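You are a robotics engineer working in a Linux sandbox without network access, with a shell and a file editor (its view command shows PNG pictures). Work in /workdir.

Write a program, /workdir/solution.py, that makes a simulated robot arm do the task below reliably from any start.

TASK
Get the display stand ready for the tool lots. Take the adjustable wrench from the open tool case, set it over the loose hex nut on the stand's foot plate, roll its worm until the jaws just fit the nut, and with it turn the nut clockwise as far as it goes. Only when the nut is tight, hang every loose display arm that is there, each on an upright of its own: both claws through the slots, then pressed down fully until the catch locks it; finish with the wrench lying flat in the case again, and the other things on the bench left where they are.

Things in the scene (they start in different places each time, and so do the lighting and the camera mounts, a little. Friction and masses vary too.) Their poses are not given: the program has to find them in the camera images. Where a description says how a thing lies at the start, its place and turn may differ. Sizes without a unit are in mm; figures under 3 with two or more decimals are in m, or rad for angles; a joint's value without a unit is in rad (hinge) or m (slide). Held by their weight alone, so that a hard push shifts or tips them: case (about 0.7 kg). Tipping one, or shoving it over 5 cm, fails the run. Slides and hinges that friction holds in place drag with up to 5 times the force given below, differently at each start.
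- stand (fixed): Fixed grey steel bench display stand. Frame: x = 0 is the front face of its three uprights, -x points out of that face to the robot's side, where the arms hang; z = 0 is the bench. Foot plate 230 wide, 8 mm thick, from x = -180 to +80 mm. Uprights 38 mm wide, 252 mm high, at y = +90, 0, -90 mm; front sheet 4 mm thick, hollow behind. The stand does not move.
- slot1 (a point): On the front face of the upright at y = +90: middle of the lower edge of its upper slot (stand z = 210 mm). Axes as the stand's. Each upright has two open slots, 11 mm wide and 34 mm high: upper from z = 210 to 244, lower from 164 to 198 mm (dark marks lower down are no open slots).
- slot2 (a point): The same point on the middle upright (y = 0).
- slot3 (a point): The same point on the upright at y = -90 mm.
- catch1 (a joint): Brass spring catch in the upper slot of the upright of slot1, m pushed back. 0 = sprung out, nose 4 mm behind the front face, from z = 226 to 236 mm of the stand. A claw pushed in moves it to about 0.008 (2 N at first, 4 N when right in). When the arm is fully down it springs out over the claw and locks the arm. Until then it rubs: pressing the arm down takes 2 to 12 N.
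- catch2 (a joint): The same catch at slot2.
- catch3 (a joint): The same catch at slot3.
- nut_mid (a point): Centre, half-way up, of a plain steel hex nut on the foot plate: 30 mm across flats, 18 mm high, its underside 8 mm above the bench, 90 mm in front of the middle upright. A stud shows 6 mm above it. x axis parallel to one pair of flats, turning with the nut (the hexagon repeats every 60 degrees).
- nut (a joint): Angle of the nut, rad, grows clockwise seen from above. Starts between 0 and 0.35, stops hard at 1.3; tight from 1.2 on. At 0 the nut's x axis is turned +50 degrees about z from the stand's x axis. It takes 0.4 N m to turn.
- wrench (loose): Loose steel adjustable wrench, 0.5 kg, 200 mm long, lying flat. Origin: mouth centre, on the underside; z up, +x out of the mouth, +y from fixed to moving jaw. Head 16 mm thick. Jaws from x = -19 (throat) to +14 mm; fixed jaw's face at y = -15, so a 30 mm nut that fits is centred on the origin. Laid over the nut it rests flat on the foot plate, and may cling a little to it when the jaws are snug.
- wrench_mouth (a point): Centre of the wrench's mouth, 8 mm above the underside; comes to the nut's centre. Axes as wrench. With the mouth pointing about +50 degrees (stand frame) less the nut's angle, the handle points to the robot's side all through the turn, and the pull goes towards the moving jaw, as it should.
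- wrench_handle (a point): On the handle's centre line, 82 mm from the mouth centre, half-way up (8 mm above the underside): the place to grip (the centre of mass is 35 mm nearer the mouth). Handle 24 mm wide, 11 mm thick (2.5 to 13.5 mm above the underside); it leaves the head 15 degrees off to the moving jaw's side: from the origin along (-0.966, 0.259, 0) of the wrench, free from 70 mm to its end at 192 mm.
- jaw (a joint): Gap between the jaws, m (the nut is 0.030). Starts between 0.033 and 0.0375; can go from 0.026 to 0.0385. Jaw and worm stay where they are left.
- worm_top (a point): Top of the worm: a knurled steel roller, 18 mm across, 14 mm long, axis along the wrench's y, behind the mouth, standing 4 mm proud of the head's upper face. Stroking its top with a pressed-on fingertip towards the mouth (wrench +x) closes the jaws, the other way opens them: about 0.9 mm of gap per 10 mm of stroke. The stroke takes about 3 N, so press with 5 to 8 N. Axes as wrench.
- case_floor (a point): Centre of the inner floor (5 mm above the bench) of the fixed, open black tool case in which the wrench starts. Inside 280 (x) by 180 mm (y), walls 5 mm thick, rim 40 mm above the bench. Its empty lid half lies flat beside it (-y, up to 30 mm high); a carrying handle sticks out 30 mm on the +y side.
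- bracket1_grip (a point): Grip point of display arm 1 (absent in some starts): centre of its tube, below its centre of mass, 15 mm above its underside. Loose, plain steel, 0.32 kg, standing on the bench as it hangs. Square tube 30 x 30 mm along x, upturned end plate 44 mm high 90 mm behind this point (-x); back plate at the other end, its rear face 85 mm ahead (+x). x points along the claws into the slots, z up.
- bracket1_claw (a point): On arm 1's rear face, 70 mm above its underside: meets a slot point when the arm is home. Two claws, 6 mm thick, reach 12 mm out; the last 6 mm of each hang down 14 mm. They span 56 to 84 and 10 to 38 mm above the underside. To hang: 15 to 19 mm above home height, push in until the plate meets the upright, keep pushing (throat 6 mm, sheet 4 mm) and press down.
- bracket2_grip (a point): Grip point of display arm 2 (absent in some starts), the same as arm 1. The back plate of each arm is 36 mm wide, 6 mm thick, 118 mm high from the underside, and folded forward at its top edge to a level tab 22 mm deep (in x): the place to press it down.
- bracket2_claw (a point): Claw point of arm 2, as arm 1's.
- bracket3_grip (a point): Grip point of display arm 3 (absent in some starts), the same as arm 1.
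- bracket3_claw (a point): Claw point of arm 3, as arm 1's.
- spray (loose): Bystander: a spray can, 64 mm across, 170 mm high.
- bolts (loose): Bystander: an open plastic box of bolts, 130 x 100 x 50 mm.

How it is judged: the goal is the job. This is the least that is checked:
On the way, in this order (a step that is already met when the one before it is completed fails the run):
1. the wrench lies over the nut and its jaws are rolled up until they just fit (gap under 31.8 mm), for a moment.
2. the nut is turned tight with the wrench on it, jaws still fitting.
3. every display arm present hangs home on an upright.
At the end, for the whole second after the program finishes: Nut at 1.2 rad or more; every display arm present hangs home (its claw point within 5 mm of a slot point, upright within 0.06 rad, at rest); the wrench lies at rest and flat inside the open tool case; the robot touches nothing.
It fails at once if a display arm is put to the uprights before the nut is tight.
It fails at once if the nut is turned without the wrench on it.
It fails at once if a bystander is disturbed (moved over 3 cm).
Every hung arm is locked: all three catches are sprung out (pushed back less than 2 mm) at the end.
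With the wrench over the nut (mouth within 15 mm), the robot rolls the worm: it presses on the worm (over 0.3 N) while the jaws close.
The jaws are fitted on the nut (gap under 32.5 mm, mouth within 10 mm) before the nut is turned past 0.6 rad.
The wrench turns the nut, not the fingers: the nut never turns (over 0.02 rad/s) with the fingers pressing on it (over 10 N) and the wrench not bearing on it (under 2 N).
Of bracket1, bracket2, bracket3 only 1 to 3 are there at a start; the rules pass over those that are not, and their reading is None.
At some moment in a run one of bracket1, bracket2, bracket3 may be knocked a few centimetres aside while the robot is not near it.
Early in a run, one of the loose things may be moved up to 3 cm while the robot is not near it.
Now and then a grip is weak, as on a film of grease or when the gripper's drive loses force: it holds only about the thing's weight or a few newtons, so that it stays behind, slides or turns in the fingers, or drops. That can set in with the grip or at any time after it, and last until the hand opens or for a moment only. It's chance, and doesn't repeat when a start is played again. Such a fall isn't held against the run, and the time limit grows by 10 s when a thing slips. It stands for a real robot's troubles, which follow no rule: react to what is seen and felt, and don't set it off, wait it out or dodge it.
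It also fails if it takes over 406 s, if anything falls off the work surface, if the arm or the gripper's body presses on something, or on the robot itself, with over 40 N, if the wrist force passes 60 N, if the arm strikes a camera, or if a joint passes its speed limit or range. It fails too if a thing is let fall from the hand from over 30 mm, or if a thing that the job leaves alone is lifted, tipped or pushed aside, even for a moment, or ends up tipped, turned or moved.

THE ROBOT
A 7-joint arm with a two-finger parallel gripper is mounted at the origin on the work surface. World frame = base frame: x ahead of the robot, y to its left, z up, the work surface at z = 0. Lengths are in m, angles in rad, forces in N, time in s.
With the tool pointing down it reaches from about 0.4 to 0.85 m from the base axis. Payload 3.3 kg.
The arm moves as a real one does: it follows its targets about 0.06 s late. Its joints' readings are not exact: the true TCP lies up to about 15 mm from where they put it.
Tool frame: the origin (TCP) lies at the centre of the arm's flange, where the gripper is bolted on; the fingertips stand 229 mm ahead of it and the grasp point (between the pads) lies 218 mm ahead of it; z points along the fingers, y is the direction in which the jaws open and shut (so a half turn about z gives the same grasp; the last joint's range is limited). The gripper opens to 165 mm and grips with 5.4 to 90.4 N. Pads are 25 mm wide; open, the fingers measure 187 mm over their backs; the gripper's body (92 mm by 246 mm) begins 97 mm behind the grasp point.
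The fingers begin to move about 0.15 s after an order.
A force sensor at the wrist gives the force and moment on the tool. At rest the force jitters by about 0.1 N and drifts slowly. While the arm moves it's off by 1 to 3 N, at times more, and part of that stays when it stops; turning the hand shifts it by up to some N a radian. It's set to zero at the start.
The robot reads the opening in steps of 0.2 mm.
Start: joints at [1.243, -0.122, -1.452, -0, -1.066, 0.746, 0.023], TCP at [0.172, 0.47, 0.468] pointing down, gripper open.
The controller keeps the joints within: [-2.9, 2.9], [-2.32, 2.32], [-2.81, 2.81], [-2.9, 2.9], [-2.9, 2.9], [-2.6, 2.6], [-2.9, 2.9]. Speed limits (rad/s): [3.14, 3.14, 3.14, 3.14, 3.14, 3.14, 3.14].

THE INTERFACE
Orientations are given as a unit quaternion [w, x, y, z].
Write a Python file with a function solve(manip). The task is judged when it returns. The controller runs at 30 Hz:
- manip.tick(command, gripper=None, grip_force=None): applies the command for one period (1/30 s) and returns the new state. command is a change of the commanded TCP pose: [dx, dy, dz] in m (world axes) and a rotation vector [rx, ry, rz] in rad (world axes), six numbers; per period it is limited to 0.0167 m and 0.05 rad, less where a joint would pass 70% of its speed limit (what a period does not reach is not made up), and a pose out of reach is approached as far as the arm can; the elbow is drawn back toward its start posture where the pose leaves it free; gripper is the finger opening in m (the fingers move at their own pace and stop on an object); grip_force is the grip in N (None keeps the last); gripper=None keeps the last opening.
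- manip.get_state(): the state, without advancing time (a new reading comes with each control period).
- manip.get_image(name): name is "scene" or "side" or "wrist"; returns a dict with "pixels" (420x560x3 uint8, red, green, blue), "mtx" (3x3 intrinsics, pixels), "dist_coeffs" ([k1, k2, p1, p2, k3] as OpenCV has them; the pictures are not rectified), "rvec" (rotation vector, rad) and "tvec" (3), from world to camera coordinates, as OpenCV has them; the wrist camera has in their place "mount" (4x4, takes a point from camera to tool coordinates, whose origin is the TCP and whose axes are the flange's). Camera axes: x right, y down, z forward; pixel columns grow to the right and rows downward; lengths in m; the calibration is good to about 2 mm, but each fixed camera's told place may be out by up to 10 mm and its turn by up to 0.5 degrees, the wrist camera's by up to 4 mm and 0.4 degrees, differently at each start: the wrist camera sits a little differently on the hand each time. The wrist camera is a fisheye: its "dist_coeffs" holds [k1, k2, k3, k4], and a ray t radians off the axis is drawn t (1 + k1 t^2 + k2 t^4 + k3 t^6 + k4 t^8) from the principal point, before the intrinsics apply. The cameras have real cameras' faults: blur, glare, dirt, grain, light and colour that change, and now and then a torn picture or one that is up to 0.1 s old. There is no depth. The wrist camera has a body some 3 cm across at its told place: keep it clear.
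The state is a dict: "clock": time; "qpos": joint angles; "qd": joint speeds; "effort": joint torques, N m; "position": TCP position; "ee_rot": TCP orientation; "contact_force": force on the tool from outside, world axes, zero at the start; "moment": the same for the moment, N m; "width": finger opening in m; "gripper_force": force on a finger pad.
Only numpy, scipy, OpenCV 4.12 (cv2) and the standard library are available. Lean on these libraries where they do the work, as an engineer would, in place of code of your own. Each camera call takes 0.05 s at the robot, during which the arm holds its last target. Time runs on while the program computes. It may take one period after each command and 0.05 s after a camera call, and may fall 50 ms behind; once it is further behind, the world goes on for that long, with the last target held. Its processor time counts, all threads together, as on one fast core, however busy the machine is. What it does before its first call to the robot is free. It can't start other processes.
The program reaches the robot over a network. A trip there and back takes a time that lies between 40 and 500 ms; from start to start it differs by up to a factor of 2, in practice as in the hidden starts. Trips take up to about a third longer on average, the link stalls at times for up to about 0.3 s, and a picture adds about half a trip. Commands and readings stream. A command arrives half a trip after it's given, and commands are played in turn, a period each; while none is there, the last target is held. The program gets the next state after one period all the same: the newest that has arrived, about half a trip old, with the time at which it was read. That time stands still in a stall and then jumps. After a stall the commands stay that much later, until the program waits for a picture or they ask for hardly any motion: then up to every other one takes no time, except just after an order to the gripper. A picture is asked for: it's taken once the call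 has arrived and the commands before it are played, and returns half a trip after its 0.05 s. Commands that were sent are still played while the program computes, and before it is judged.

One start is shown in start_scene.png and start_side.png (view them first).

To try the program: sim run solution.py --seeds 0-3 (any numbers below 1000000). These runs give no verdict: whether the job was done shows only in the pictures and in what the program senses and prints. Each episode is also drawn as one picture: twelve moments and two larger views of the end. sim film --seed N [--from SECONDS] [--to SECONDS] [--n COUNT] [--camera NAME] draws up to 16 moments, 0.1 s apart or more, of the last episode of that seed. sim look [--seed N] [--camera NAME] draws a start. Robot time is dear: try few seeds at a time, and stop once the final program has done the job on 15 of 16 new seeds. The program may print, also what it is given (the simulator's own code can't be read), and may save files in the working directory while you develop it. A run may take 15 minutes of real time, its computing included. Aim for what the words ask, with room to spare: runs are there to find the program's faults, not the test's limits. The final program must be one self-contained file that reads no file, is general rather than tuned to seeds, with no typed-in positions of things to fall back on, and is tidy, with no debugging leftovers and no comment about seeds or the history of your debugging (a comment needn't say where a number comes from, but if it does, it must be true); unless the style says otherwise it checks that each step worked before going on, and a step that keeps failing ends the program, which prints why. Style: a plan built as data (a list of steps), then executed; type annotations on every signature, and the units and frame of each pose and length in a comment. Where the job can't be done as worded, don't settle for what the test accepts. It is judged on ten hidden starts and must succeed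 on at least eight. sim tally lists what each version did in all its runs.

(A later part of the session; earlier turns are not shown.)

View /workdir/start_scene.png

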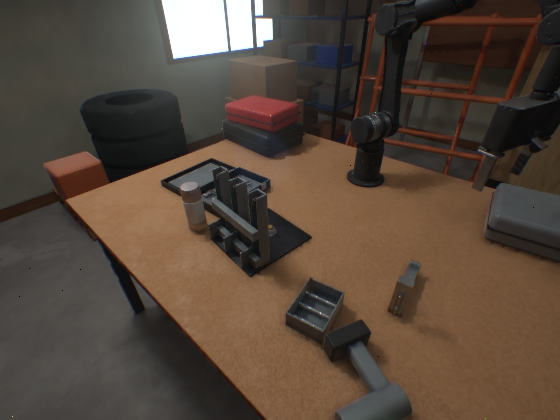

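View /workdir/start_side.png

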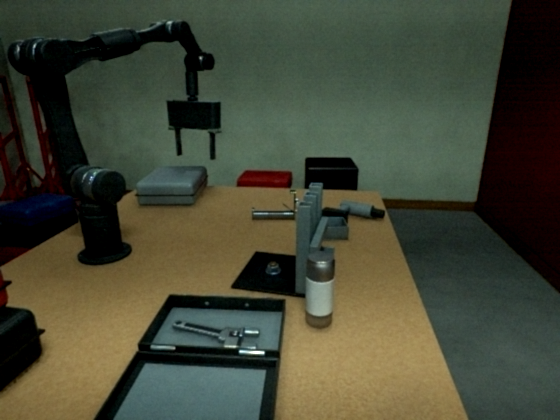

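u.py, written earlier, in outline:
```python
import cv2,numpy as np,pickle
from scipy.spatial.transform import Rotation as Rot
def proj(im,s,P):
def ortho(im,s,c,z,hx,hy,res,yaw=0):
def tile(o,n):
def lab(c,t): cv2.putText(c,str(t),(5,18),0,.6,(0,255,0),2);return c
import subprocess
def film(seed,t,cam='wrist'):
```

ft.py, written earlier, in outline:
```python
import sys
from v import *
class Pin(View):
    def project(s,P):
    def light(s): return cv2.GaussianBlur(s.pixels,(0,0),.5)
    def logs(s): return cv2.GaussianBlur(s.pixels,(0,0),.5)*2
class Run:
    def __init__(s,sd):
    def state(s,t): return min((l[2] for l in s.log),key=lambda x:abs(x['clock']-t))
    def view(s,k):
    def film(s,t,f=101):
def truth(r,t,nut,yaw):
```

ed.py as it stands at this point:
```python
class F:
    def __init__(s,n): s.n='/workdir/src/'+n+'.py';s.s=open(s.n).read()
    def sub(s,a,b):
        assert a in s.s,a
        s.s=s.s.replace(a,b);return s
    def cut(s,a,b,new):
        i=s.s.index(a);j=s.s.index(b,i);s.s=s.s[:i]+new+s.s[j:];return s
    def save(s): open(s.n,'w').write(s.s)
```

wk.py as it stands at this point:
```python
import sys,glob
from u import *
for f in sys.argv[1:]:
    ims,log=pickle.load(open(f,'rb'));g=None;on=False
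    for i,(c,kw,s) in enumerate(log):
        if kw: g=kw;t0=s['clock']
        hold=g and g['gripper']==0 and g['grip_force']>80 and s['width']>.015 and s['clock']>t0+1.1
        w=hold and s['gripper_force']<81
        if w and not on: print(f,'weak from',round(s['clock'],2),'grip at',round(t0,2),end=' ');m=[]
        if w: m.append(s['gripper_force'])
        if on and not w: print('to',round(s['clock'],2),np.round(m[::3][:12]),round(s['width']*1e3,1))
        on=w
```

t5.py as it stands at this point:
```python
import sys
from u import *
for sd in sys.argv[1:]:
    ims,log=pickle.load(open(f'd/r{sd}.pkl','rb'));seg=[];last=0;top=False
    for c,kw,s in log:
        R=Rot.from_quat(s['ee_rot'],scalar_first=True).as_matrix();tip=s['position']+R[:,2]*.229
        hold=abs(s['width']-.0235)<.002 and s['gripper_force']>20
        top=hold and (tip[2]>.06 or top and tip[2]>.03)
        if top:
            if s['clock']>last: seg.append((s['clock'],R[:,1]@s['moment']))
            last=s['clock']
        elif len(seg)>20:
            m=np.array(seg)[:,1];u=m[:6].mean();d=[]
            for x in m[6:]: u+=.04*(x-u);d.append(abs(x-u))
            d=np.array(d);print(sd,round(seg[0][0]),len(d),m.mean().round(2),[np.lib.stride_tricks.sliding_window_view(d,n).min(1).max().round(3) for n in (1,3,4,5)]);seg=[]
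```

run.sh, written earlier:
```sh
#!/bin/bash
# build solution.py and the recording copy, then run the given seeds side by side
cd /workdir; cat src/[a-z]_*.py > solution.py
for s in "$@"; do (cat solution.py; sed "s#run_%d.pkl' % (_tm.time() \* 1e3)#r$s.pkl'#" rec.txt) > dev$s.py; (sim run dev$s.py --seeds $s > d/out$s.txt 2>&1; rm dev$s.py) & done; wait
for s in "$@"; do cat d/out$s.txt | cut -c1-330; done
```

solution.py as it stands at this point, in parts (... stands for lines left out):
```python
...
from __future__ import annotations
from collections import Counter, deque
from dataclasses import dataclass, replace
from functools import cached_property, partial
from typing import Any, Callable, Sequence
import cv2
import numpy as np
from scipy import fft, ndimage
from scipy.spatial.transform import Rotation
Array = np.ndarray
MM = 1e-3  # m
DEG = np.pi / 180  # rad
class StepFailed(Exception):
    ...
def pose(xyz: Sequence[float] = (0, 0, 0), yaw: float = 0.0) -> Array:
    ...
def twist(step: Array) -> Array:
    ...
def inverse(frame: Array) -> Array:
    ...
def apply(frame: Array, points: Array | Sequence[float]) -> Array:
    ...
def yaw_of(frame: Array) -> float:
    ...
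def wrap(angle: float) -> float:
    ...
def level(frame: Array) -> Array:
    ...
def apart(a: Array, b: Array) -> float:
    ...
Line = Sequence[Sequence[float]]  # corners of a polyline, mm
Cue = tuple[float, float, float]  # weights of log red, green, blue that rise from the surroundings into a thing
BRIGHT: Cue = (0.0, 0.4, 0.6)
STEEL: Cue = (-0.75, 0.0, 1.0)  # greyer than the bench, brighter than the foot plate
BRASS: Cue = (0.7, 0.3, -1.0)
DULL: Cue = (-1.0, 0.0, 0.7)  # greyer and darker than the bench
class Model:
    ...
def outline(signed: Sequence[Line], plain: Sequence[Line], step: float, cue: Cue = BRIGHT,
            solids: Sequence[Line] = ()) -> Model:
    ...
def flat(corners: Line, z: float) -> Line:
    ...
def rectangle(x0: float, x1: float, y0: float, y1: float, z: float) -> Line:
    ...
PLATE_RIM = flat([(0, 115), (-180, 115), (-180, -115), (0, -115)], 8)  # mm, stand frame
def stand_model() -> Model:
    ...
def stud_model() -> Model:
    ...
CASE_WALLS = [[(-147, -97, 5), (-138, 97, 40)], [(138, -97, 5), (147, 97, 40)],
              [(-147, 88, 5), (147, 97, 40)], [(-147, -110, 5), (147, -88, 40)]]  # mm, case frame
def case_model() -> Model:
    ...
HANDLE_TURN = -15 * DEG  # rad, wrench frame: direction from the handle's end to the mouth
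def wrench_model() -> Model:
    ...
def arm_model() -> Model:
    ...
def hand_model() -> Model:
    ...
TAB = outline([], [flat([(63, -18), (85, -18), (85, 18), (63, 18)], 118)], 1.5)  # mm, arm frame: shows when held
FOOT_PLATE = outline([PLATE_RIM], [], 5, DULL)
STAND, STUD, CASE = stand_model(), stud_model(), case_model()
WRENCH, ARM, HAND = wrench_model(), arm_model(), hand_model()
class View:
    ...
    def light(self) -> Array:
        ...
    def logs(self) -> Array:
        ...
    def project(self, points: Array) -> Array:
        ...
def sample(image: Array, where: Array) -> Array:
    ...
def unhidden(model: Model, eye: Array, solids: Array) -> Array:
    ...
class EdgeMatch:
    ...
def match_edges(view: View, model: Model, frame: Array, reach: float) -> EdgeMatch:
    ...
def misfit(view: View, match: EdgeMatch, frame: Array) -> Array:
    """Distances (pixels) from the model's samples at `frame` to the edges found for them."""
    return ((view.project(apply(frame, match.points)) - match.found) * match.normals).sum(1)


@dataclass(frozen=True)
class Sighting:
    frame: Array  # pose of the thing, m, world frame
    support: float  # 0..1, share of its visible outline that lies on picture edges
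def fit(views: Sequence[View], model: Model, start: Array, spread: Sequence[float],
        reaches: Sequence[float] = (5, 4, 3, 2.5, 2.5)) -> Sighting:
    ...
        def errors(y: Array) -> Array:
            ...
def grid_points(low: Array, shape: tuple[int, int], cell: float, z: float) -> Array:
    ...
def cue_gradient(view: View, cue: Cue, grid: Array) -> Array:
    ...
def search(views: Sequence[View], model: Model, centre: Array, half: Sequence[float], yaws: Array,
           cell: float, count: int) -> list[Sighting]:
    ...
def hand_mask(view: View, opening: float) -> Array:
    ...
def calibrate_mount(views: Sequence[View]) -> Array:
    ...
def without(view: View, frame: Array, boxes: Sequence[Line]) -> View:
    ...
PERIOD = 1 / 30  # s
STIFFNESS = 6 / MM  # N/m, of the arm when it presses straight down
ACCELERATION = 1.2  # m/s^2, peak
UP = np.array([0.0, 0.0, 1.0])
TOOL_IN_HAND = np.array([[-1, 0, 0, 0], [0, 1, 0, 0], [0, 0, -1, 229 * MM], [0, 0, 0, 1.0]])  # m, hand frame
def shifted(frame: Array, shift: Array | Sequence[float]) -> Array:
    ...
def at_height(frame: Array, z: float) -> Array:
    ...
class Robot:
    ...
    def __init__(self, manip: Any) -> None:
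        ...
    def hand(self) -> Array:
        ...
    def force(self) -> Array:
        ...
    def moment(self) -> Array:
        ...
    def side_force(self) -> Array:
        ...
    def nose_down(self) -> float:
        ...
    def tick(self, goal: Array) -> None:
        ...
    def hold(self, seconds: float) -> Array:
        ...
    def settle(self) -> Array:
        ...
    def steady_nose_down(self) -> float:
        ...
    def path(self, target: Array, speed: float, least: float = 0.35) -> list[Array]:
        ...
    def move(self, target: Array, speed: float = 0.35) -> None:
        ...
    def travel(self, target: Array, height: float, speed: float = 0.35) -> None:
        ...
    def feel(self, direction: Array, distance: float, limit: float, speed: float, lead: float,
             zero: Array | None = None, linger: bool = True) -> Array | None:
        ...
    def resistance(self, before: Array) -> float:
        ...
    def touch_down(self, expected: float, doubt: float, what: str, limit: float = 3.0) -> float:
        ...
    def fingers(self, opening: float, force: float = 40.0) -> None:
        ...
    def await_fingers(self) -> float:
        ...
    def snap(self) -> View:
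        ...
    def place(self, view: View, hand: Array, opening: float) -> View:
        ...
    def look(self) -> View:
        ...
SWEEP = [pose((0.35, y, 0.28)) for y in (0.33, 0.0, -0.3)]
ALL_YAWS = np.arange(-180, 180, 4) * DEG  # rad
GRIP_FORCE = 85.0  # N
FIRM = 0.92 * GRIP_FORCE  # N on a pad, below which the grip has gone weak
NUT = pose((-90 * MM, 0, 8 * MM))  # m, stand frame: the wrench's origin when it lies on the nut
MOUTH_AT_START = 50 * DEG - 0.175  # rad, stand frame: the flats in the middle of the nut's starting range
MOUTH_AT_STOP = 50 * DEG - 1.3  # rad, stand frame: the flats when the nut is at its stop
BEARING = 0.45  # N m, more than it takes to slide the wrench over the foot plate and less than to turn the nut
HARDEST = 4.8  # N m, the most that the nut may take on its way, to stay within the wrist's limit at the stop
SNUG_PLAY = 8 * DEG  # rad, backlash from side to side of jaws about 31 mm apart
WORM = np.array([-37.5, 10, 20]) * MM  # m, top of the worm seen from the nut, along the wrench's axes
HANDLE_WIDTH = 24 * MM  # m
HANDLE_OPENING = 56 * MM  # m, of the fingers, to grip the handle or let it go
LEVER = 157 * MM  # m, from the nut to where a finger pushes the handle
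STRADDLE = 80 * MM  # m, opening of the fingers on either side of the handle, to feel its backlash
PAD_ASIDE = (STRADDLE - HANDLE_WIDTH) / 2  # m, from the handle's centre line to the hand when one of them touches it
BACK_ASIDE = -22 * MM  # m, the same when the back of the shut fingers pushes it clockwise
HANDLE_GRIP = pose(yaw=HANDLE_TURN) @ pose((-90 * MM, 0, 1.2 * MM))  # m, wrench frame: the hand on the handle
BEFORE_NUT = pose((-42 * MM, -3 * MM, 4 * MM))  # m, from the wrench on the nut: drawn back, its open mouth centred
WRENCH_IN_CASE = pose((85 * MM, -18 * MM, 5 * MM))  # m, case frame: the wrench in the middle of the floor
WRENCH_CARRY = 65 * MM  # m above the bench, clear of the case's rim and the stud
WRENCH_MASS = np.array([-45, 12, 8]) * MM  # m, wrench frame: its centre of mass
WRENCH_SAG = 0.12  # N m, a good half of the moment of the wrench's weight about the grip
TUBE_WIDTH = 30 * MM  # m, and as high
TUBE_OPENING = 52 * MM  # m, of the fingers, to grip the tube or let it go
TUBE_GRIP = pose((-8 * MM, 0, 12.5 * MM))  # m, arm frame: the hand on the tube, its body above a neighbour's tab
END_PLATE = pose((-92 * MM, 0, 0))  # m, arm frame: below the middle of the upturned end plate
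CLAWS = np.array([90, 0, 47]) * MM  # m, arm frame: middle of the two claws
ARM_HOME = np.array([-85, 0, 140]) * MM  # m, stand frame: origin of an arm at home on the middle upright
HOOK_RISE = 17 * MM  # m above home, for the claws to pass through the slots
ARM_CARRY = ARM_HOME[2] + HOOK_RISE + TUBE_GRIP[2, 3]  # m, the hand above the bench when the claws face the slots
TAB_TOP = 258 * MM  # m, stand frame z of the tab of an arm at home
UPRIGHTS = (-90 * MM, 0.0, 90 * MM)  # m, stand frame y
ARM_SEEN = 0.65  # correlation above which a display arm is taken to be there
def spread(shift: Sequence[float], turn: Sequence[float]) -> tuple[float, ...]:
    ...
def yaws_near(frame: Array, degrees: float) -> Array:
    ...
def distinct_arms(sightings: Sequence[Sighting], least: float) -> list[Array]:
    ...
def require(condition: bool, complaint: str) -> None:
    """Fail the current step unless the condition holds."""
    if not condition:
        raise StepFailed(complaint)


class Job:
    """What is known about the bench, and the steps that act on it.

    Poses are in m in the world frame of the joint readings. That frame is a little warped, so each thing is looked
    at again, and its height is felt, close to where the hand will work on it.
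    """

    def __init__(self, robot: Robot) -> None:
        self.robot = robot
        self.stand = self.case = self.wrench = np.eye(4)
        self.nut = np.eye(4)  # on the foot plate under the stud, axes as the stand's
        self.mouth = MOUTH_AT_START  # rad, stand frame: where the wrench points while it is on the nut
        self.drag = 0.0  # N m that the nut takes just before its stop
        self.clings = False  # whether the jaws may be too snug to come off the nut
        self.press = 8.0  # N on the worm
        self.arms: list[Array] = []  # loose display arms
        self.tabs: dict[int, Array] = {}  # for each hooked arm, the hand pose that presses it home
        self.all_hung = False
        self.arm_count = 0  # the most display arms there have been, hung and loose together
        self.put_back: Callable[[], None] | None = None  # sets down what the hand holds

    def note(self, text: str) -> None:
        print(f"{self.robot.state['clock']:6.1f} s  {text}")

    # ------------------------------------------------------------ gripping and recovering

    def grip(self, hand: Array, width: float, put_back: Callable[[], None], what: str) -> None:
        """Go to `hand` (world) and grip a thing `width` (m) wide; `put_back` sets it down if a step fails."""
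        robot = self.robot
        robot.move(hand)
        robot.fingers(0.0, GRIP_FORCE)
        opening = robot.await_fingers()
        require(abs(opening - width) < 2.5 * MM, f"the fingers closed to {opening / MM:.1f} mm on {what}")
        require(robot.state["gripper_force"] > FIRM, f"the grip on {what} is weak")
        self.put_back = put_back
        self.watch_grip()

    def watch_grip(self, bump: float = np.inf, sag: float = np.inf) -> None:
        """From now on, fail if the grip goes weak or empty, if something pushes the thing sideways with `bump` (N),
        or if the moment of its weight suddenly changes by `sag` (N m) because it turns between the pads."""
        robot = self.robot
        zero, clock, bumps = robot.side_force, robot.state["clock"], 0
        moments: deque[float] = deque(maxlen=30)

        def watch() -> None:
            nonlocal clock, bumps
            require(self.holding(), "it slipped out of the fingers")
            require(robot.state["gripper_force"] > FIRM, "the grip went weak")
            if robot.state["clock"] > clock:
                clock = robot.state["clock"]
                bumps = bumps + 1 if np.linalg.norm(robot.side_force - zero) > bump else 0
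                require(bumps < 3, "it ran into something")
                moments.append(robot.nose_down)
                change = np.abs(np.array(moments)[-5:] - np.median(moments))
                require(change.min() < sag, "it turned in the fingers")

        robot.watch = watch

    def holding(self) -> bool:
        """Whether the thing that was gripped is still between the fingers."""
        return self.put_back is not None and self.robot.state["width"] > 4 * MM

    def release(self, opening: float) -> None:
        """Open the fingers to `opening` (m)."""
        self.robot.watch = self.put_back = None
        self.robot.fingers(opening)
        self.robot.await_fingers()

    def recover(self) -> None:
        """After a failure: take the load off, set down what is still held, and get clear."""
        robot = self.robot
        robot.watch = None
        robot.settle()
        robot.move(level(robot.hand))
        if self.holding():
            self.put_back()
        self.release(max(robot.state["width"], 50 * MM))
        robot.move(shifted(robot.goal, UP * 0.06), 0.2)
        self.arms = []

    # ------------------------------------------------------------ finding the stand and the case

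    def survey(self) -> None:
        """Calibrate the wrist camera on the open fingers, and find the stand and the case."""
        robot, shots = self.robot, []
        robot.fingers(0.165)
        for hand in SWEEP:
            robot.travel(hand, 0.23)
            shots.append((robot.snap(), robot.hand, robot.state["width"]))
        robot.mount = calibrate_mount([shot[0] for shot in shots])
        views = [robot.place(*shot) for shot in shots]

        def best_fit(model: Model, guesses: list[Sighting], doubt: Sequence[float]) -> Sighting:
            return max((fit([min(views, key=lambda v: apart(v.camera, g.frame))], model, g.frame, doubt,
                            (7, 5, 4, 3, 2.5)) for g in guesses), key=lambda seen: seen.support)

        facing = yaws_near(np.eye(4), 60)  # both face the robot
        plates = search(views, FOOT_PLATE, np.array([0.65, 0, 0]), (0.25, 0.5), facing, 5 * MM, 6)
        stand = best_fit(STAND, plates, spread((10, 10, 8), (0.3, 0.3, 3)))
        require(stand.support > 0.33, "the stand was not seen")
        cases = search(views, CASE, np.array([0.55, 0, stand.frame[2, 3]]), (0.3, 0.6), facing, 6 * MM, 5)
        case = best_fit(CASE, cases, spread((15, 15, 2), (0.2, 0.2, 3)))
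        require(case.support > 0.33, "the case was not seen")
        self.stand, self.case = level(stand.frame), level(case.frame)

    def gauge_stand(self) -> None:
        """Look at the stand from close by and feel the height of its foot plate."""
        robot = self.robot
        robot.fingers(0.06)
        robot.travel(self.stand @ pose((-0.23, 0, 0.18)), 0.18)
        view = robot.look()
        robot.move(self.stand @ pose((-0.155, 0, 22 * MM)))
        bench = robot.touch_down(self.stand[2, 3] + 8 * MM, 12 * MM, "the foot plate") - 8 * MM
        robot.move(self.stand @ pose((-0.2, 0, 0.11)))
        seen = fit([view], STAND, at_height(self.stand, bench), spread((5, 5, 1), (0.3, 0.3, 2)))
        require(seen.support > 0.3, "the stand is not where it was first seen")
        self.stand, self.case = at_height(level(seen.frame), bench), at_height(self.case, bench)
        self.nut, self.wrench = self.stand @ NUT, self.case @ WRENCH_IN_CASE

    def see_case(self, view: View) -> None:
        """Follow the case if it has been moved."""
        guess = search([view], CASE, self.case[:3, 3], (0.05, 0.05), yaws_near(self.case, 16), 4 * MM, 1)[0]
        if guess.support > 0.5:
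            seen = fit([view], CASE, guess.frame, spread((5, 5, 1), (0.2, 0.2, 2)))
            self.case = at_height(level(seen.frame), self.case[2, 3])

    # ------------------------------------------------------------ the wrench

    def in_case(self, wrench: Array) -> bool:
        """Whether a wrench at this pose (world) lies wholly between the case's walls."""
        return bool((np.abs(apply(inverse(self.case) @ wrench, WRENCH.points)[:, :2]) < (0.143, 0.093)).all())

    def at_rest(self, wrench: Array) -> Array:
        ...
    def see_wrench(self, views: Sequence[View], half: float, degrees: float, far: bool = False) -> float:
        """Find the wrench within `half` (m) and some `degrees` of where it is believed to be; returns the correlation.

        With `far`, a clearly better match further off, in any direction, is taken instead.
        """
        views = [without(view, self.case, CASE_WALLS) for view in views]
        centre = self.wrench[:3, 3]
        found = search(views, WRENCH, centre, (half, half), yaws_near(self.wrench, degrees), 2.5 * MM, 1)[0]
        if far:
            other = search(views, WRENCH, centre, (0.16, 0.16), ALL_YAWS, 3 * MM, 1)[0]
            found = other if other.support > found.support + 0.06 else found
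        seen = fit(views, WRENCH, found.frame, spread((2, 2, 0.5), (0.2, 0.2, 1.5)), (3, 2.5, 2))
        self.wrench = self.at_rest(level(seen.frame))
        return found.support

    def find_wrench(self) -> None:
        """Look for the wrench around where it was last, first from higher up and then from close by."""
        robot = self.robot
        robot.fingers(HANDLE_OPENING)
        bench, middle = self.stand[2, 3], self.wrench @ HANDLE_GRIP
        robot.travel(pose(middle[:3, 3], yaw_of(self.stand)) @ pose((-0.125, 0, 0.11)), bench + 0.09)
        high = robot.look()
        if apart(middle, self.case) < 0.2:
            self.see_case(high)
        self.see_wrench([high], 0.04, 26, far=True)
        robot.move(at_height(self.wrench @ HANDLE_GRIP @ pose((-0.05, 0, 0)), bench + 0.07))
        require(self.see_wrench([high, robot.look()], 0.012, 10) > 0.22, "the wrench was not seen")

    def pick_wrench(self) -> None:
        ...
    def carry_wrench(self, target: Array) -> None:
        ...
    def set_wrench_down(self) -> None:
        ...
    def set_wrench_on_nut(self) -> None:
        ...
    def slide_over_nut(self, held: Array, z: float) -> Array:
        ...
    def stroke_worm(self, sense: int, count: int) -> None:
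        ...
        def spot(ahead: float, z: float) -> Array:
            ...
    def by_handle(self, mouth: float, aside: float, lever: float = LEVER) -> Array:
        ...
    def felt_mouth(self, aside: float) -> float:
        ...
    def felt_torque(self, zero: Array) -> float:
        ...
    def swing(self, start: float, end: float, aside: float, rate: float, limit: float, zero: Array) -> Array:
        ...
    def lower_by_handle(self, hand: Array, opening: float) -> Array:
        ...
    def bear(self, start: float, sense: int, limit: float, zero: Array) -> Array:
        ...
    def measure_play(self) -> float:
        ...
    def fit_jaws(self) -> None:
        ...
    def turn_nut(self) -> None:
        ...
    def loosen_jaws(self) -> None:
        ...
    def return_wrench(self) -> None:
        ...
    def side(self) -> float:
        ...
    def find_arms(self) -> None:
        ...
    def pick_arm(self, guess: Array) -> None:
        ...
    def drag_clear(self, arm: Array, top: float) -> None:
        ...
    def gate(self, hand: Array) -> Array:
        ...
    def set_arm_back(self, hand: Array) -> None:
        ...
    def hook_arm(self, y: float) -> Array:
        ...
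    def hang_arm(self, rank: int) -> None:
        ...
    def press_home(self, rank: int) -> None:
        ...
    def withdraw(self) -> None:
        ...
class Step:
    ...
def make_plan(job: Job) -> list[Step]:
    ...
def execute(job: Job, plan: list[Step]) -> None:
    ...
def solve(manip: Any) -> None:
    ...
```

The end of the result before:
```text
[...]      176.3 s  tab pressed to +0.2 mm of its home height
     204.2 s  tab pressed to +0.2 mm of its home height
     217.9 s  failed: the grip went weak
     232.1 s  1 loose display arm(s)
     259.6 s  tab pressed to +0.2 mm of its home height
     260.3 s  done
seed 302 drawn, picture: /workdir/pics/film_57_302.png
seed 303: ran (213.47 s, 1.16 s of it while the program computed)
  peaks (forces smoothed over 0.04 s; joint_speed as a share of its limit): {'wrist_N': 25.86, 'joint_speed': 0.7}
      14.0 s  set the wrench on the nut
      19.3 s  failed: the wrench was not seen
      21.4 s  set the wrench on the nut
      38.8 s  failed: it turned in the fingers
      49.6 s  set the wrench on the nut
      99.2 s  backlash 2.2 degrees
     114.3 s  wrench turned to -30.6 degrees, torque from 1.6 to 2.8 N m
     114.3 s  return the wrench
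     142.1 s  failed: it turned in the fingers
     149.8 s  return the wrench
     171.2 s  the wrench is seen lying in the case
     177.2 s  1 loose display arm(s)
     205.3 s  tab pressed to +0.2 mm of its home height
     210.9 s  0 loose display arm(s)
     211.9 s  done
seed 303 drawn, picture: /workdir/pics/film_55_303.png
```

```bash
cd /workdir && cat > t7.py <<'E'
from u import *
o=[]
for c,t in (('side',13),('side',16.3),('side',19),('side',21),('wrist',16.5),('side',38.2),('side',39.2),('side',142.5)):
    f=film(303,t,c);f=f[100:400,80:480] if c=='side' else f[130:250,220:380];o.append(lab(cv2.resize(f,(480,360),interpolation=cv2.INTER_CUBIC),f'{t}'))
cv2.imwrite('m.png',tile(o,4))
E
python3 t7.py; sim tally | tail -2
```

View /workdir/m.png

```text
version 27, dev210.py: 1 runs, on seeds 210; peak wrist force 27 N, highest fall 0 mm, largest shift of a thing to be left alone 0 mm
version 28, solution.py as it stands: 4 runs, on seeds 300-303; peak wrist force 29 N, highest fall 0 mm, largest shift of a thing to be left alone 0 mm
```

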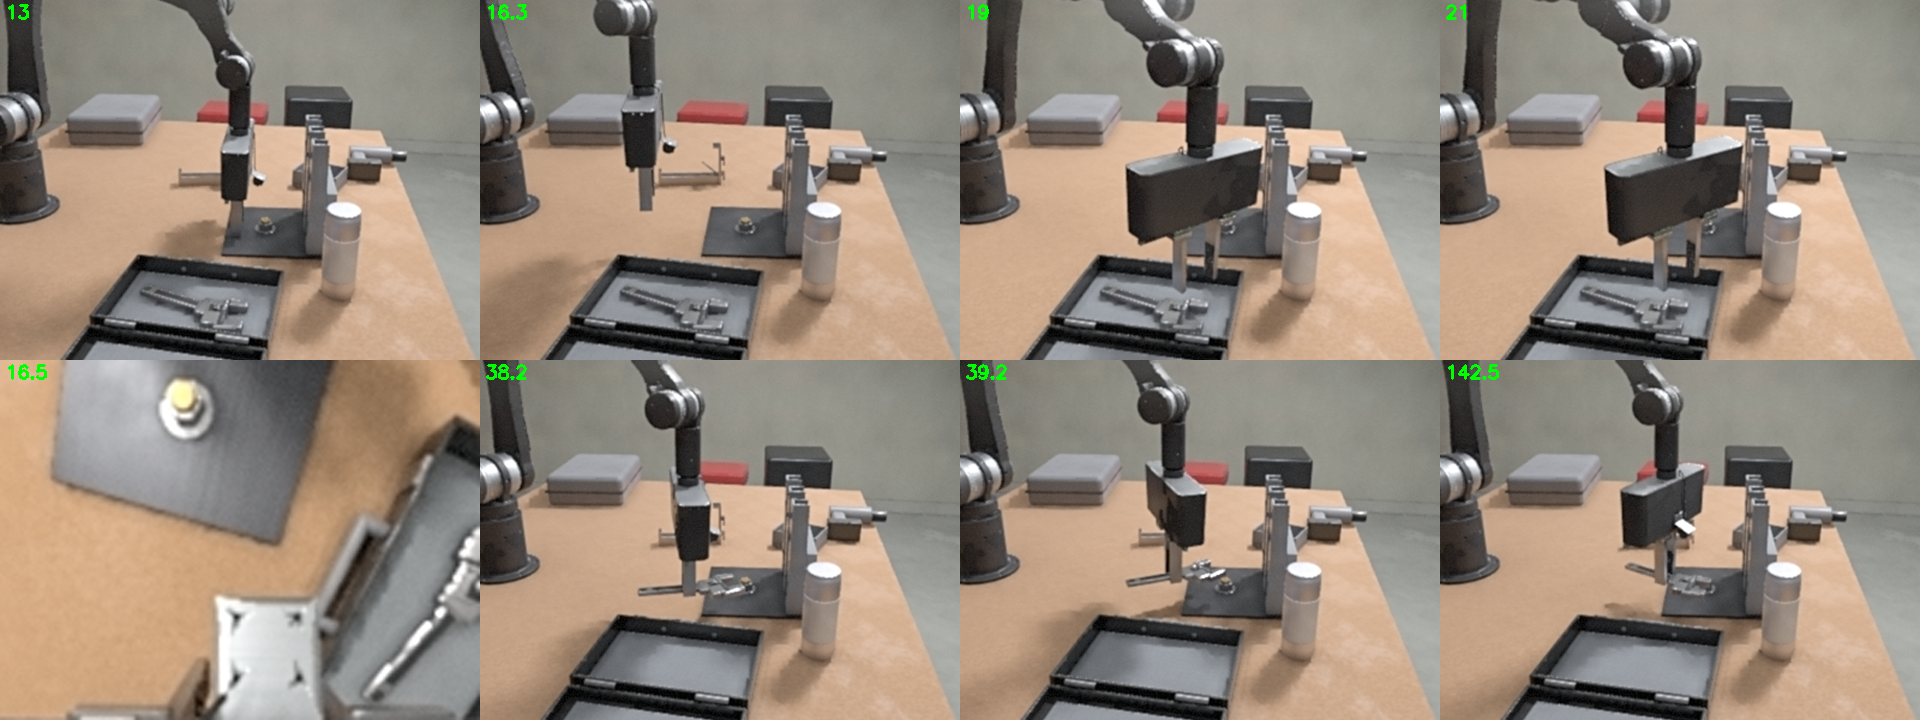

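View /workdir/pics/film_55_303.png

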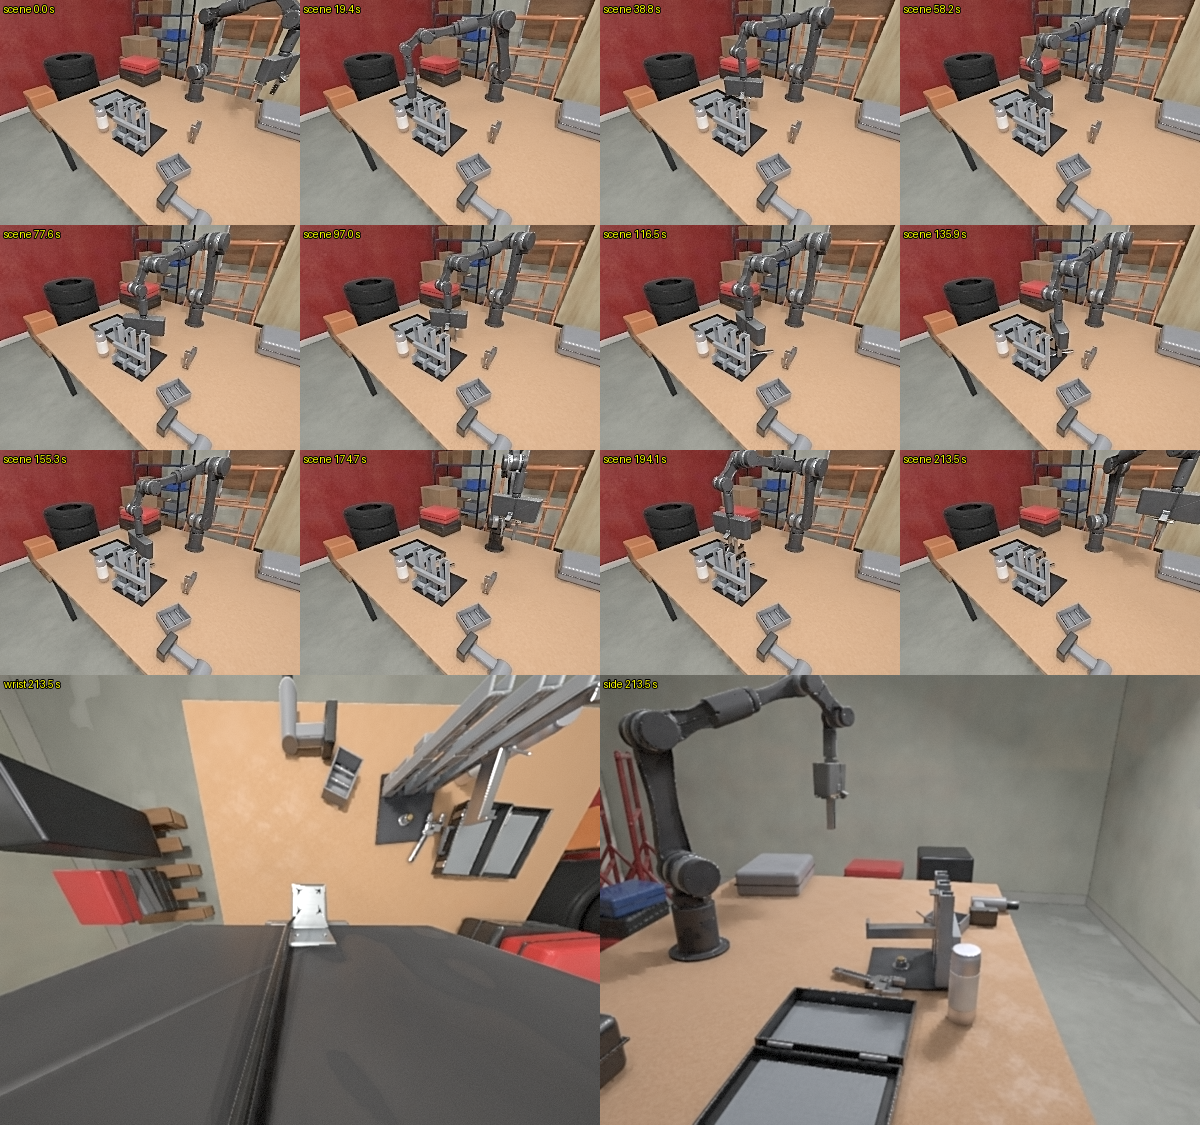

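```bash
cd /workdir && (cat solution.py; sed "s#run_%d.pkl' % (_tm.time() \* 1e3)#r303.pkl'#" rec.txt; echo "_mp=make_plan
def make_plan(j): return _mp(j)[:1]") > dev303.py && sim run dev303.py --seeds 303 | cut -c1-150; rm dev303.py
cat > t8.py <<'E'
from ft import *
def sp(a,b): return (*(np.array(a)*MM),*(np.array(b)*DEG))
for sd in map(int,sys.argv[1:]):
    r=Run(sd);V=[r.view(k)[0] for k in range(3)];fa=np.arange(-60,61,2)*DEG
    def rank(m,G,d):
        F=[fit([min(V,key=lambda v:apart(v.camera,g.frame))],m,g.frame,d,(7,5,4,3,2.5)) for g in G]
        print(sd,[(round(g.support,2),round(f.support,2),*desc(f.frame)[:2].round().astype(int).tolist()) for g,f in zip(G,F)][:5]);return F[0]
    s=rank(STAND,search(V,FOOT_PLATE,np.array([.65,0,0]),(.25,.5),fa,.005,6),sp((10,10,8),(.3,.3,3)))
    rank(CASE,search(V,CASE,np.array([.55,0,s.frame[2,3]]),(.3,.6),fa,.006,5),sp((15,15,2),(.2,.2,3)))
E
python3 t8.py 303 2 5 6 9 20 21 22 23 108 111 210
cat > ends.py <<'E'
import sys,re
from u import *
o=[]
for s in sys.argv[1:]:
    p=re.search(r'picture: (\S+)',open(f'd/fin{s}.txt').read())[1];o.append(lab(cv2.imread(p)[825:1125,720:1120].copy(),s))
cv2.imwrite('m.png',tile(o,5))
E
python3 ends.py 100 101 102 103 104 105 106 107 109 110 111 200 201 202 203 204 205 206 207 208 209 211 300 301 302
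```

View /workdir/m.png

```text
seed 303: ran (8.1 s, 0.4 s of it while the program computed)
  peaks (forces smoothed over 0.04 s; joint_speed as a share of its limit): {'wrist_N': 5.64, 'joint_speed': 0.32}
  printed:
       0.0 s  survey the bench
             search FOOT_PLATE [(1.05, 710, -25, 4), (0.8, 560, -350, -2)]
             search CASE [(0.84, 520, -324, -4), (0.48, 514, -426, -4)]
       6.3 s  done
seed 303 drawn, picture: /workdir/pics/film_59_303.png
1 run
303 [(1.05, 0.7, 704, -23), (0.8, 0.36, 563, -350), (0.69, 0.27, 821, -23), (0.6, 0.21, 629, -358), (0.57, 0.18, 815, 33)]
303 [(0.84, 0.52, 514, -339), (0.48, 0.28, 506, -428), (0.43, 0.53, 538, -134), (0.4, 0.28, 517, -158), (0.39, 0.3, 530, -163)]
2 [(0.95, 0.65, 664, -17), (0.74, 0.3, 492, -384), (0.61, 0.12, 874, 229), (0.57, 0.21, 774, -38), (0.55, 0.21, 575, -378)]
2 [(0.81, 0.7, 452, -370), (0.48, 0.29, 460, -460), (0.39, 0.33, 430, -170), (0.37, 0.33, 433, -194), (0.29, 0.3, 648, 171)]
5 [(1.03, 0.63, 687, 4), (0.74, 0.26, 492, -330), (0.65, 0.2, 447, -487), (0.63, 0.24, 637, 318), (0.62, 0.24, 795, -4)]
5 [(0.79, 0.59, 444, -321), (0.39, 0.23, 617, 229), (0.36, 0.45, 506, -125), (0.34, 0.45, 505, -126), (0.34, 0.28, 413, -441)]
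6 [(1.02, 0.5, 701, -36), (0.78, 0.28, 568, -333), (0.6, 0.25, 804, -36), (0.59, 0.25, 636, -351), (0.59, 0.23, 546, -506)]
6 [(0.81, 0.6, 521, -319), (0.44, 0.32, 551, -148), (0.42, 0.2, 504, -433), (0.3, 0.2, 626, -62), (0.3, 0.2, 577, -26)]
9 [(1.03, 0.65, 679, -38), (0.67, 0.34, 520, -403), (0.6, 0.26, 783, -29), (0.54, 0.18, 587, -403), (0.5, 0.28, 670, -108)]
9 [(0.74, 0.65, 485, -398), (0.37, 0.35, 469, -199), (0.36, 0.32, 468, -220), (0.31, 0.27, 582, 146), (0.29, 0.32, 510, -566)]
20 [(1.01, 0.64, 696, -66), (0.77, 0.32, 537, -381), (0.6, 0.21, 620, -376), (0.6, 0.23, 800, -67), (0.54, 0.32, 771, -68)]
20 [(0.75, 0.7, 501, -375), (0.45, 0.24, 527, -471), (0.43, 0.35, 480, -181), (0.28, 0.13, 683, -58), (0.27, 0.29, 659, 125)]
21 [(0.99, 0.58, 705, 13), (0.74, 0.28, 521, -422), (0.6, 0.22, 825, 8), (0.55, 0.16, 592, -438), (0.54, 0.31, 684, 70)]
21 [(0.79, 0.64, 476, -399), (0.45, 0.39, 692, 229), (0.4, 0.23, 414, -385), (0.39, 0.27, 509, -220), (0.37, 0.17, 763, 134)]
22 [(0.92, 0.6, 659, 17), (0.73, 0.31, 584, -323), (0.73, 0.32, 630, -511), (0.57, 0.25, 550, 356), (0.55, 0.28, 785, 16)]
22 [(0.8, 0.65, 547, -314), (0.43, 0.49, 540, -113), (0.31, 0.2, 602, 206), (0.31, 0.37, 623, 26), (0.3, 0.24, 621, 190)]
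23 [(0.99, 0.62, 704, 55), (0.8, 0.3, 559, -386), (0.59, 0.2, 624, -390), (0.59, 0.24, 818, 49), (0.58, 0.23, 590, -382)]
23 [(0.81, 0.74, 514, -357), (0.51, 0.28, 506, -402), (0.48, 0.22, 498, -456), (0.45, 0.15, 489, -505), (0.4, 0.13, 711, 235)]
108 [(1.03, 0.61, 675, 39), (0.72, 0.28, 525, -347), (0.63, 0.21, 799, 46), (0.61, 0.19, 524, -499), (0.58, 0.19, 588, -340)]
108 [(0.79, 0.58, 463, -326), (0.48, 0.32, 830, 490), (0.45, 0.26, 659, 231), (0.42, 0.24, 473, -428), (0.39, 0.33, 825, 206)]
111 [(1.05, 0.56, 678, -4), (0.77, 0.3, 548, -354), (0.62, 0.22, 618, -347), (0.6, 0.24, 790, 0), (0.52, 0.21, 619, 282)]
111 [(0.79, 0.67, 505, -347), (0.47, 0.24, 515, -423), (0.42, 0.19, 538, -472), (0.42, 0.14, 530, -460), (0.42, 0.33, 484, -154)]
210 [(1.04, 0.7, 680, -71), (0.76, 0.33, 548, -365), (0.65, 0.32, 793, -94), (0.59, 0.23, 619, -363), (0.54, 0.24, 802, -36)]
210 [(0.81, 0.61, 506, -350), (0.43, 0.21, 511, -443), (0.43, 0.32, 498, -152), (0.42, 0.29, 498, -175), (0.41, 0.16, 517, -491)]
```

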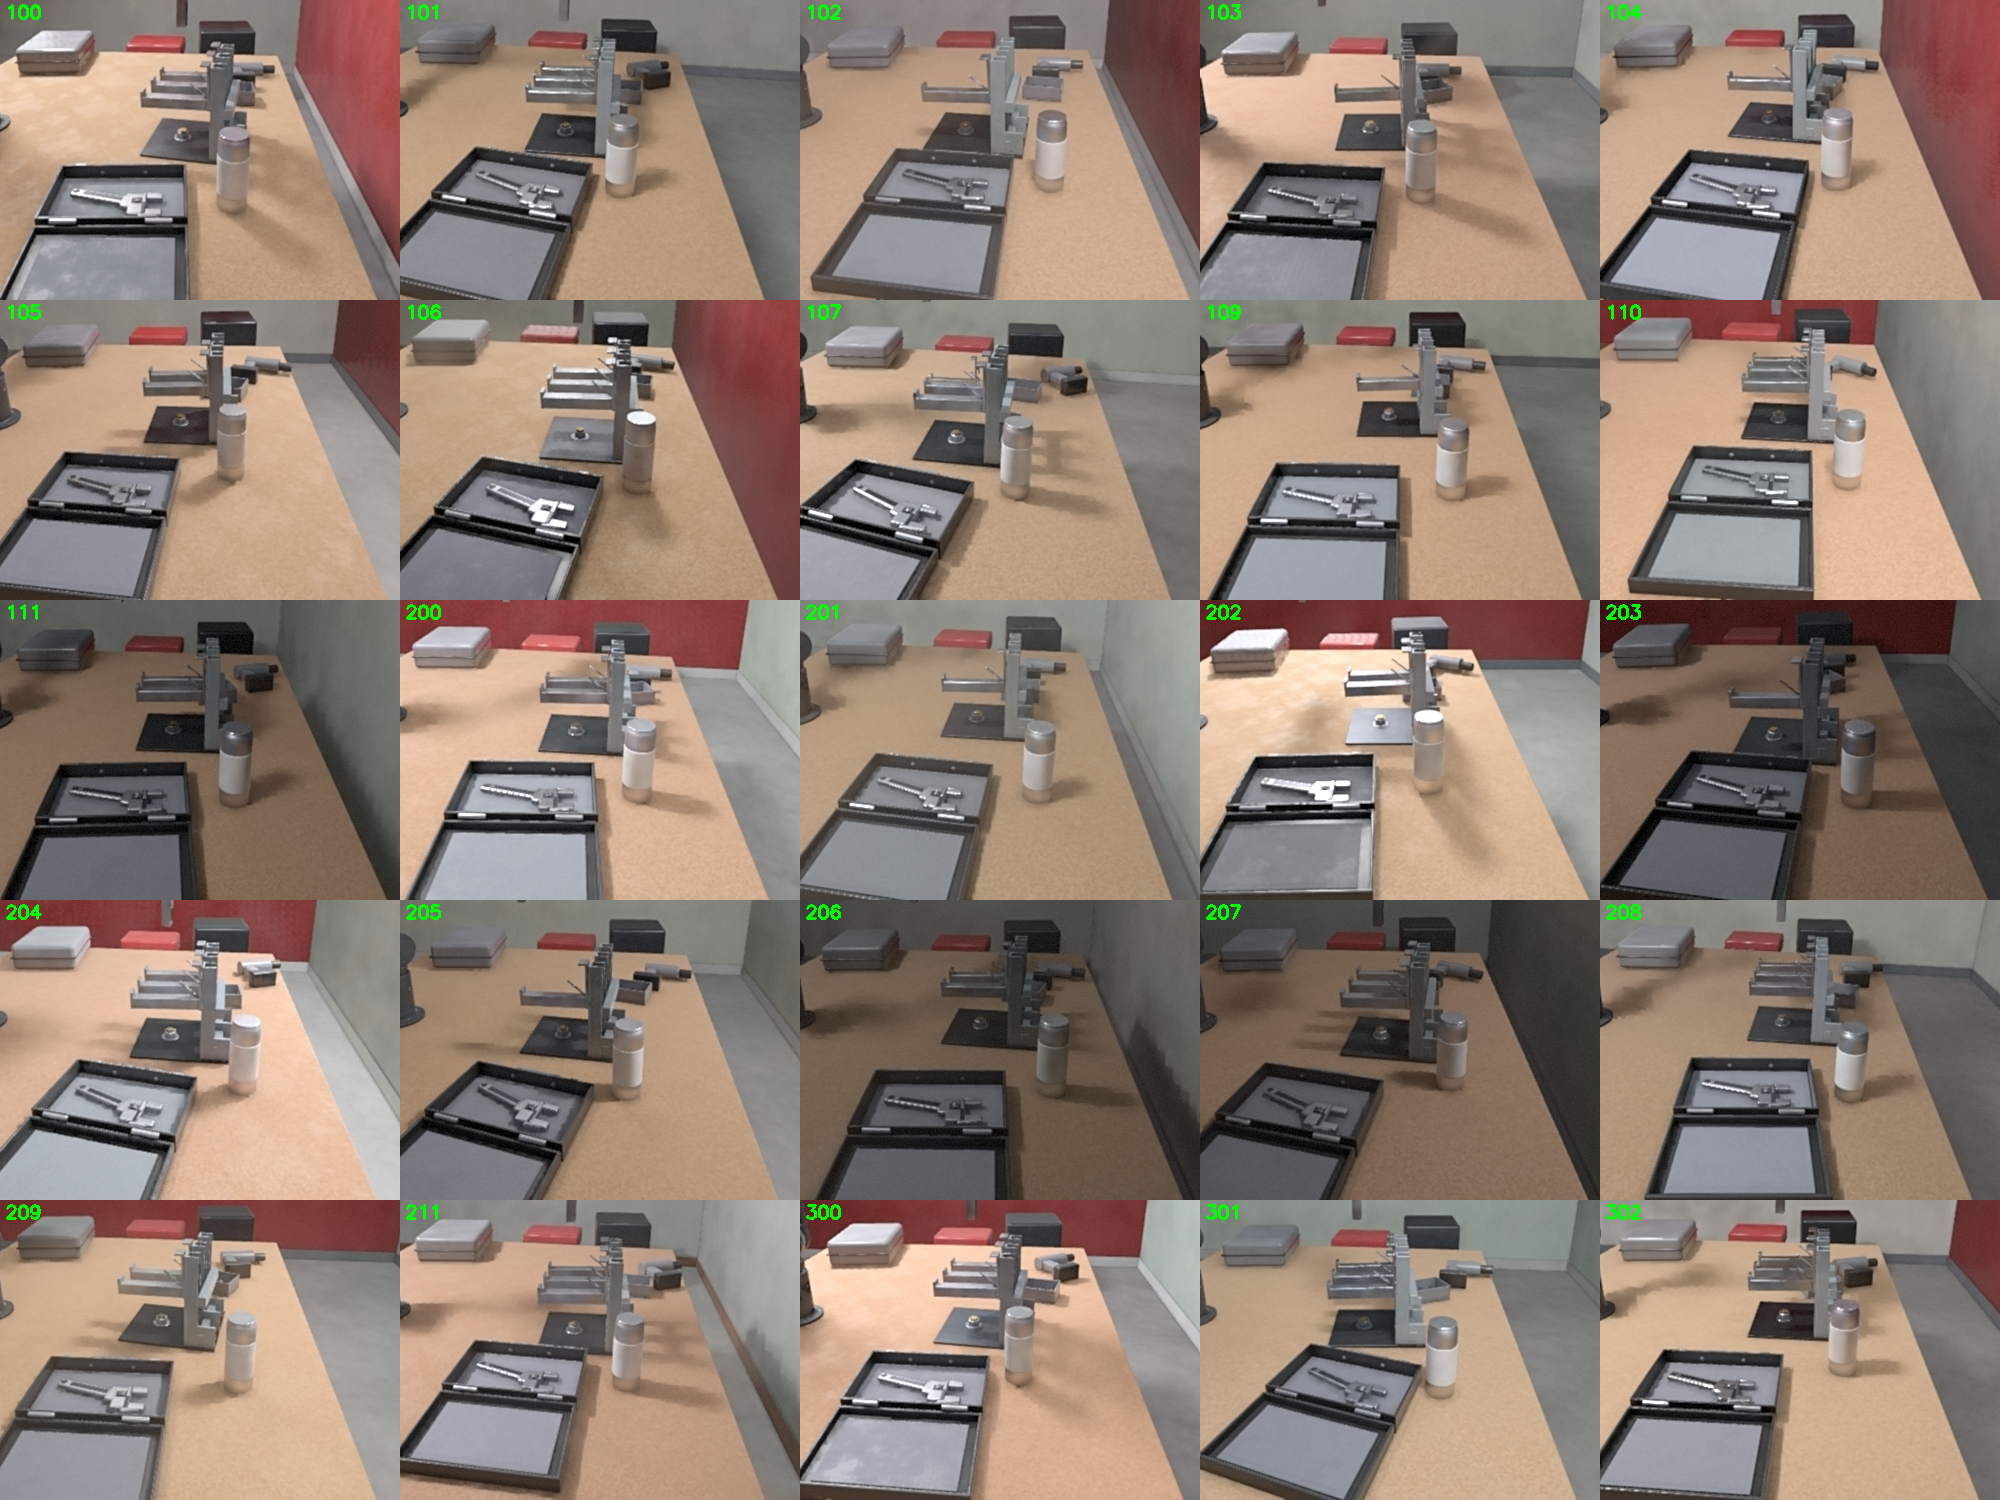

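```bash
cd /workdir && python3 - <<'E'
from ed import F
f=F('e_job')
f.cut('''        def best_fit(''','''    def gauge_stand''','''        def best_fit(model: Model, guesses: list[Sighting], doubt: Sequence[float]) -> Sighting:
            """Each guess fitted in its nearest view; the best by the sum of correlation and edge support."""
            fits = [fit([min(views, key=lambda view: apart(view.camera, guess.frame))], model, guess.frame, doubt,
                        (7, 5, 4, 3, 2.5)) for guess in guesses]
            return max((replace(seen, support=seen.support + guess.support) for seen, guess in zip(fits, guesses)),
                       key=lambda seen: seen.support)

        facing = yaws_near(np.eye(4), 60)  # both face the robot
        plates = search(views, FOOT_PLATE, np.array([0.65, 0, 0]), (0.25, 0.5), facing, 5 * MM, 6)
        stand = best_fit(STAND, plates, spread((10, 10, 8), (0.3, 0.3, 3)))
        require(stand.support > 1.2, "the stand was not seen")
        cases = search(views, CASE, np.array([0.55, 0, stand.frame[2, 3]]), (0.3, 0.6), facing, 6 * MM, 5)
        case = best_fit(CASE, cases, spread((15, 15, 2), (0.2, 0.2, 3)))
        require(case.support > 1.02, "the case was not seen")
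        self.stand, self.case = level(stand.frame), level(case.frame)

''')
f.cut('''    def see_case''','''    # ------------------------------------------------------------ the wrench''','''    def see_case(self, view: View) -> bool:
        """Follow the case if it has been moved; returns whether it was seen."""
        guess = search([view], CASE, self.case[:3, 3], (0.05, 0.05), yaws_near(self.case, 16), 4 * MM, 1)[0]
        if guess.support < 0.55:
            return False
        seen = fit([view], CASE, guess.frame, spread((5, 5, 1), (0.2, 0.2, 2)))
        self.case = at_height(level(seen.frame), self.case[2, 3])
        return True

''')
f.sub('''            self.see_case(high)
        self.see_wrench([high], 0.04, 26, far=True)
''','''            require(self.see_case(high) or not self.in_case(self.wrench), "the case is not where it was last seen")
        require(self.see_wrench([high], 0.04, 26, far=True) > 0.27, "the wrench was not seen")
''')
f.sub("other.support > found.support + 0.06","other.support > max(found.support + 0.06, 0.35)")
f.sub('''> 0.22, "the wrench was not seen")''','''> 0.22, "the wrench was not seen from close by")''')
f.sub("np.array(moments)[-5:]","np.array(moments)[-9:]")
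f.sub('''change = np.abs(np.array(moments)[-9:] - np.median(moments))''','''change = np.abs(np.array(moments)[-9:] - np.median(moments))  # outlasts the jolts of the arm's motion''')
f.save()
F('c_vision').sub("support: float  # 0..1, share of its visible outline that lies on picture edges","support: float  # from `fit`, the share of its outline on picture edges; from `search`, the correlation").save()
E
cat src/[a-z]_*.py > solution.py; awk 'length>120{print FILENAME":"FNR}' solution.py; ./run.sh 303 | grep -v -E "fit (TAB|STAND|WRENCH)" | cut -c1-150; python3 wk.py d/r303.pkl; python3 t5.py 303 210 108 111 21
```

```text
seed 303: ran (162.15 s, 1.05 s of it while the program computed)
  peaks (forces smoothed over 0.04 s; joint_speed as a share of its limit): {'wrist_N': 25.33, 'joint_speed': 0.4}
  printed:
       0.0 s  survey the bench
             search FOOT_PLATE [(1.05, 710, -25, 4), (0.8, 560, -350, -2)]
             search CASE [(0.84, 520, -324, -4), (0.48, 514, -426, -4)]
       6.3 s  gauge the stand
      14.0 s  set the wrench on the nut
             search CASE [(0.9, 520, -337, -3), (0.4, 528, -289, -5)]
             fit CASE 0.56 moved [-5.7, -4.7, -0.2, 0.0, 0.0, -0.4]
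             search WRENCH [(0.54, 600, -359, -1), (0.24, 578, -332, -1)]
             search WRENCH [(0.52, 600, -356, 0), (0.28, 558, -368, -132)]
             search WRENCH [(0.43, 600, -360, -1)]
             fit STUD 0.57 moved [-1.8, -1.4, -0.0, 0.0, -0.0, -0.0]
      36.4 s  fit the jaws
      64.3 s  backlash 4.2 degrees
      64.3 s  turn the nut
             search WRENCH [(0.35, 618, -32, -25)]
      79.2 s  wrench turned to -30.0 degrees, torque from 1.6 to 2.9 N m
      79.2 s  return the wrench
             search WRENCH [(0.48, 614, -33, -25), (0.21, 582, -16, -29)]
             search WRENCH [(0.48, 618, -32, -24), (0.26, 726, -71, 160)]
             search WRENCH [(0.35, 615, -32, -25)]
             search CASE [(0.87, 520, -340, -3), (0.38, 512, -388, -1)]
             fit CASE 0.58 moved [-8.2, -2.7, -0.3, 0.0, 0.0, -0.0]
             search WRENCH [(0.55, 595, -364, -3), (0.26, 572, -334, -3)]
             search WRENCH [(0.56, 594, -365, -4), (0.3, 594, -308, 4)]
             search WRENCH [(0.46, 598, -364, -3)]
     118.9 s  the wrench is seen lying in the case
     118.9 s  hang display arm 1
             search ARM [(0.97, 464, 214, 11), (0.49, 508, 222, 13), (0.46, 608, 66, -7), (0.45, 624, -66, 17), (0.41, 756, 314, 69), (0.41, 416, 202,
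     125.7 s  1 loose display arm(s)
             search ARM [(0.87, 461, 211, 11), (0.59, 506, 217, 5)]
             fit ARM 0.67 moved [1.8, 0.8, 0.1, -0.0, 0.0, -0.1]
             catch 143.7 2.27 way 24.1
     147.5 s  press display arm 1 home
     154.0 s  tab pressed to +0.2 mm of its home height
     154.0 s  hang display arm 2
             search ARM [(0.48, 608, 66, -7), (0.46, 624, -66, 17), (0.42, 756, 314, 69), (0.41, 644, 78, 7), (0.39, 732, 322, 51), (0.35, 692, 26, -4
     159.5 s  0 loose display arm(s)
     159.5 s  press display arm 2 home
     159.5 s  hang display arm 3
     159.5 s  press display arm 3 home
     159.5 s  withdraw with every display arm hung
     160.6 s  done
seed 303 drawn, picture: /workdir/pics/film_60_303.png
1 run
303 26 104 0.19 [np.float64(0.11), np.float64(0.046), np.float64(0.037), np.float64(0.026)]
303 106 180 0.16 [np.float64(0.253), np.float64(0.059), np.float64(0.043), np.float64(0.043)]
210 27 95 0.2 [np.float64(0.187), np.float64(0.046), np.float64(0.033), np.float64(0.024)]
210 107 173 0.18 [np.float64(0.266), np.float64(0.073), np.float64(0.068), np.float64(0.064)]
108 26 132 0.2 [np.float64(0.135), np.float64(0.031), np.float64(0.028), np.float64(0.019)]
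108 135 217 0.16 [np.float64(0.28), np.float64(0.038), np.float64(0.035), np.float64(0.029)]
111 24 124 0.21 [np.float64(0.088), np.float64(0.037), np.float64(0.024), np.float64(0.011)]
111 100 193 0.17 [np.float64(0.506), np.float64(0.277), np.float64(0.12), np.float64(0.064)]
21 25 151 0.17 [np.float64(0.072), np.float64(0.023), np.float64(0.023), np.float64(0.011)]
21 169 222 0.16 [np.float64(0.189), np.float64(0.036), np.float64(0.035), np.float64(0.035)]
```

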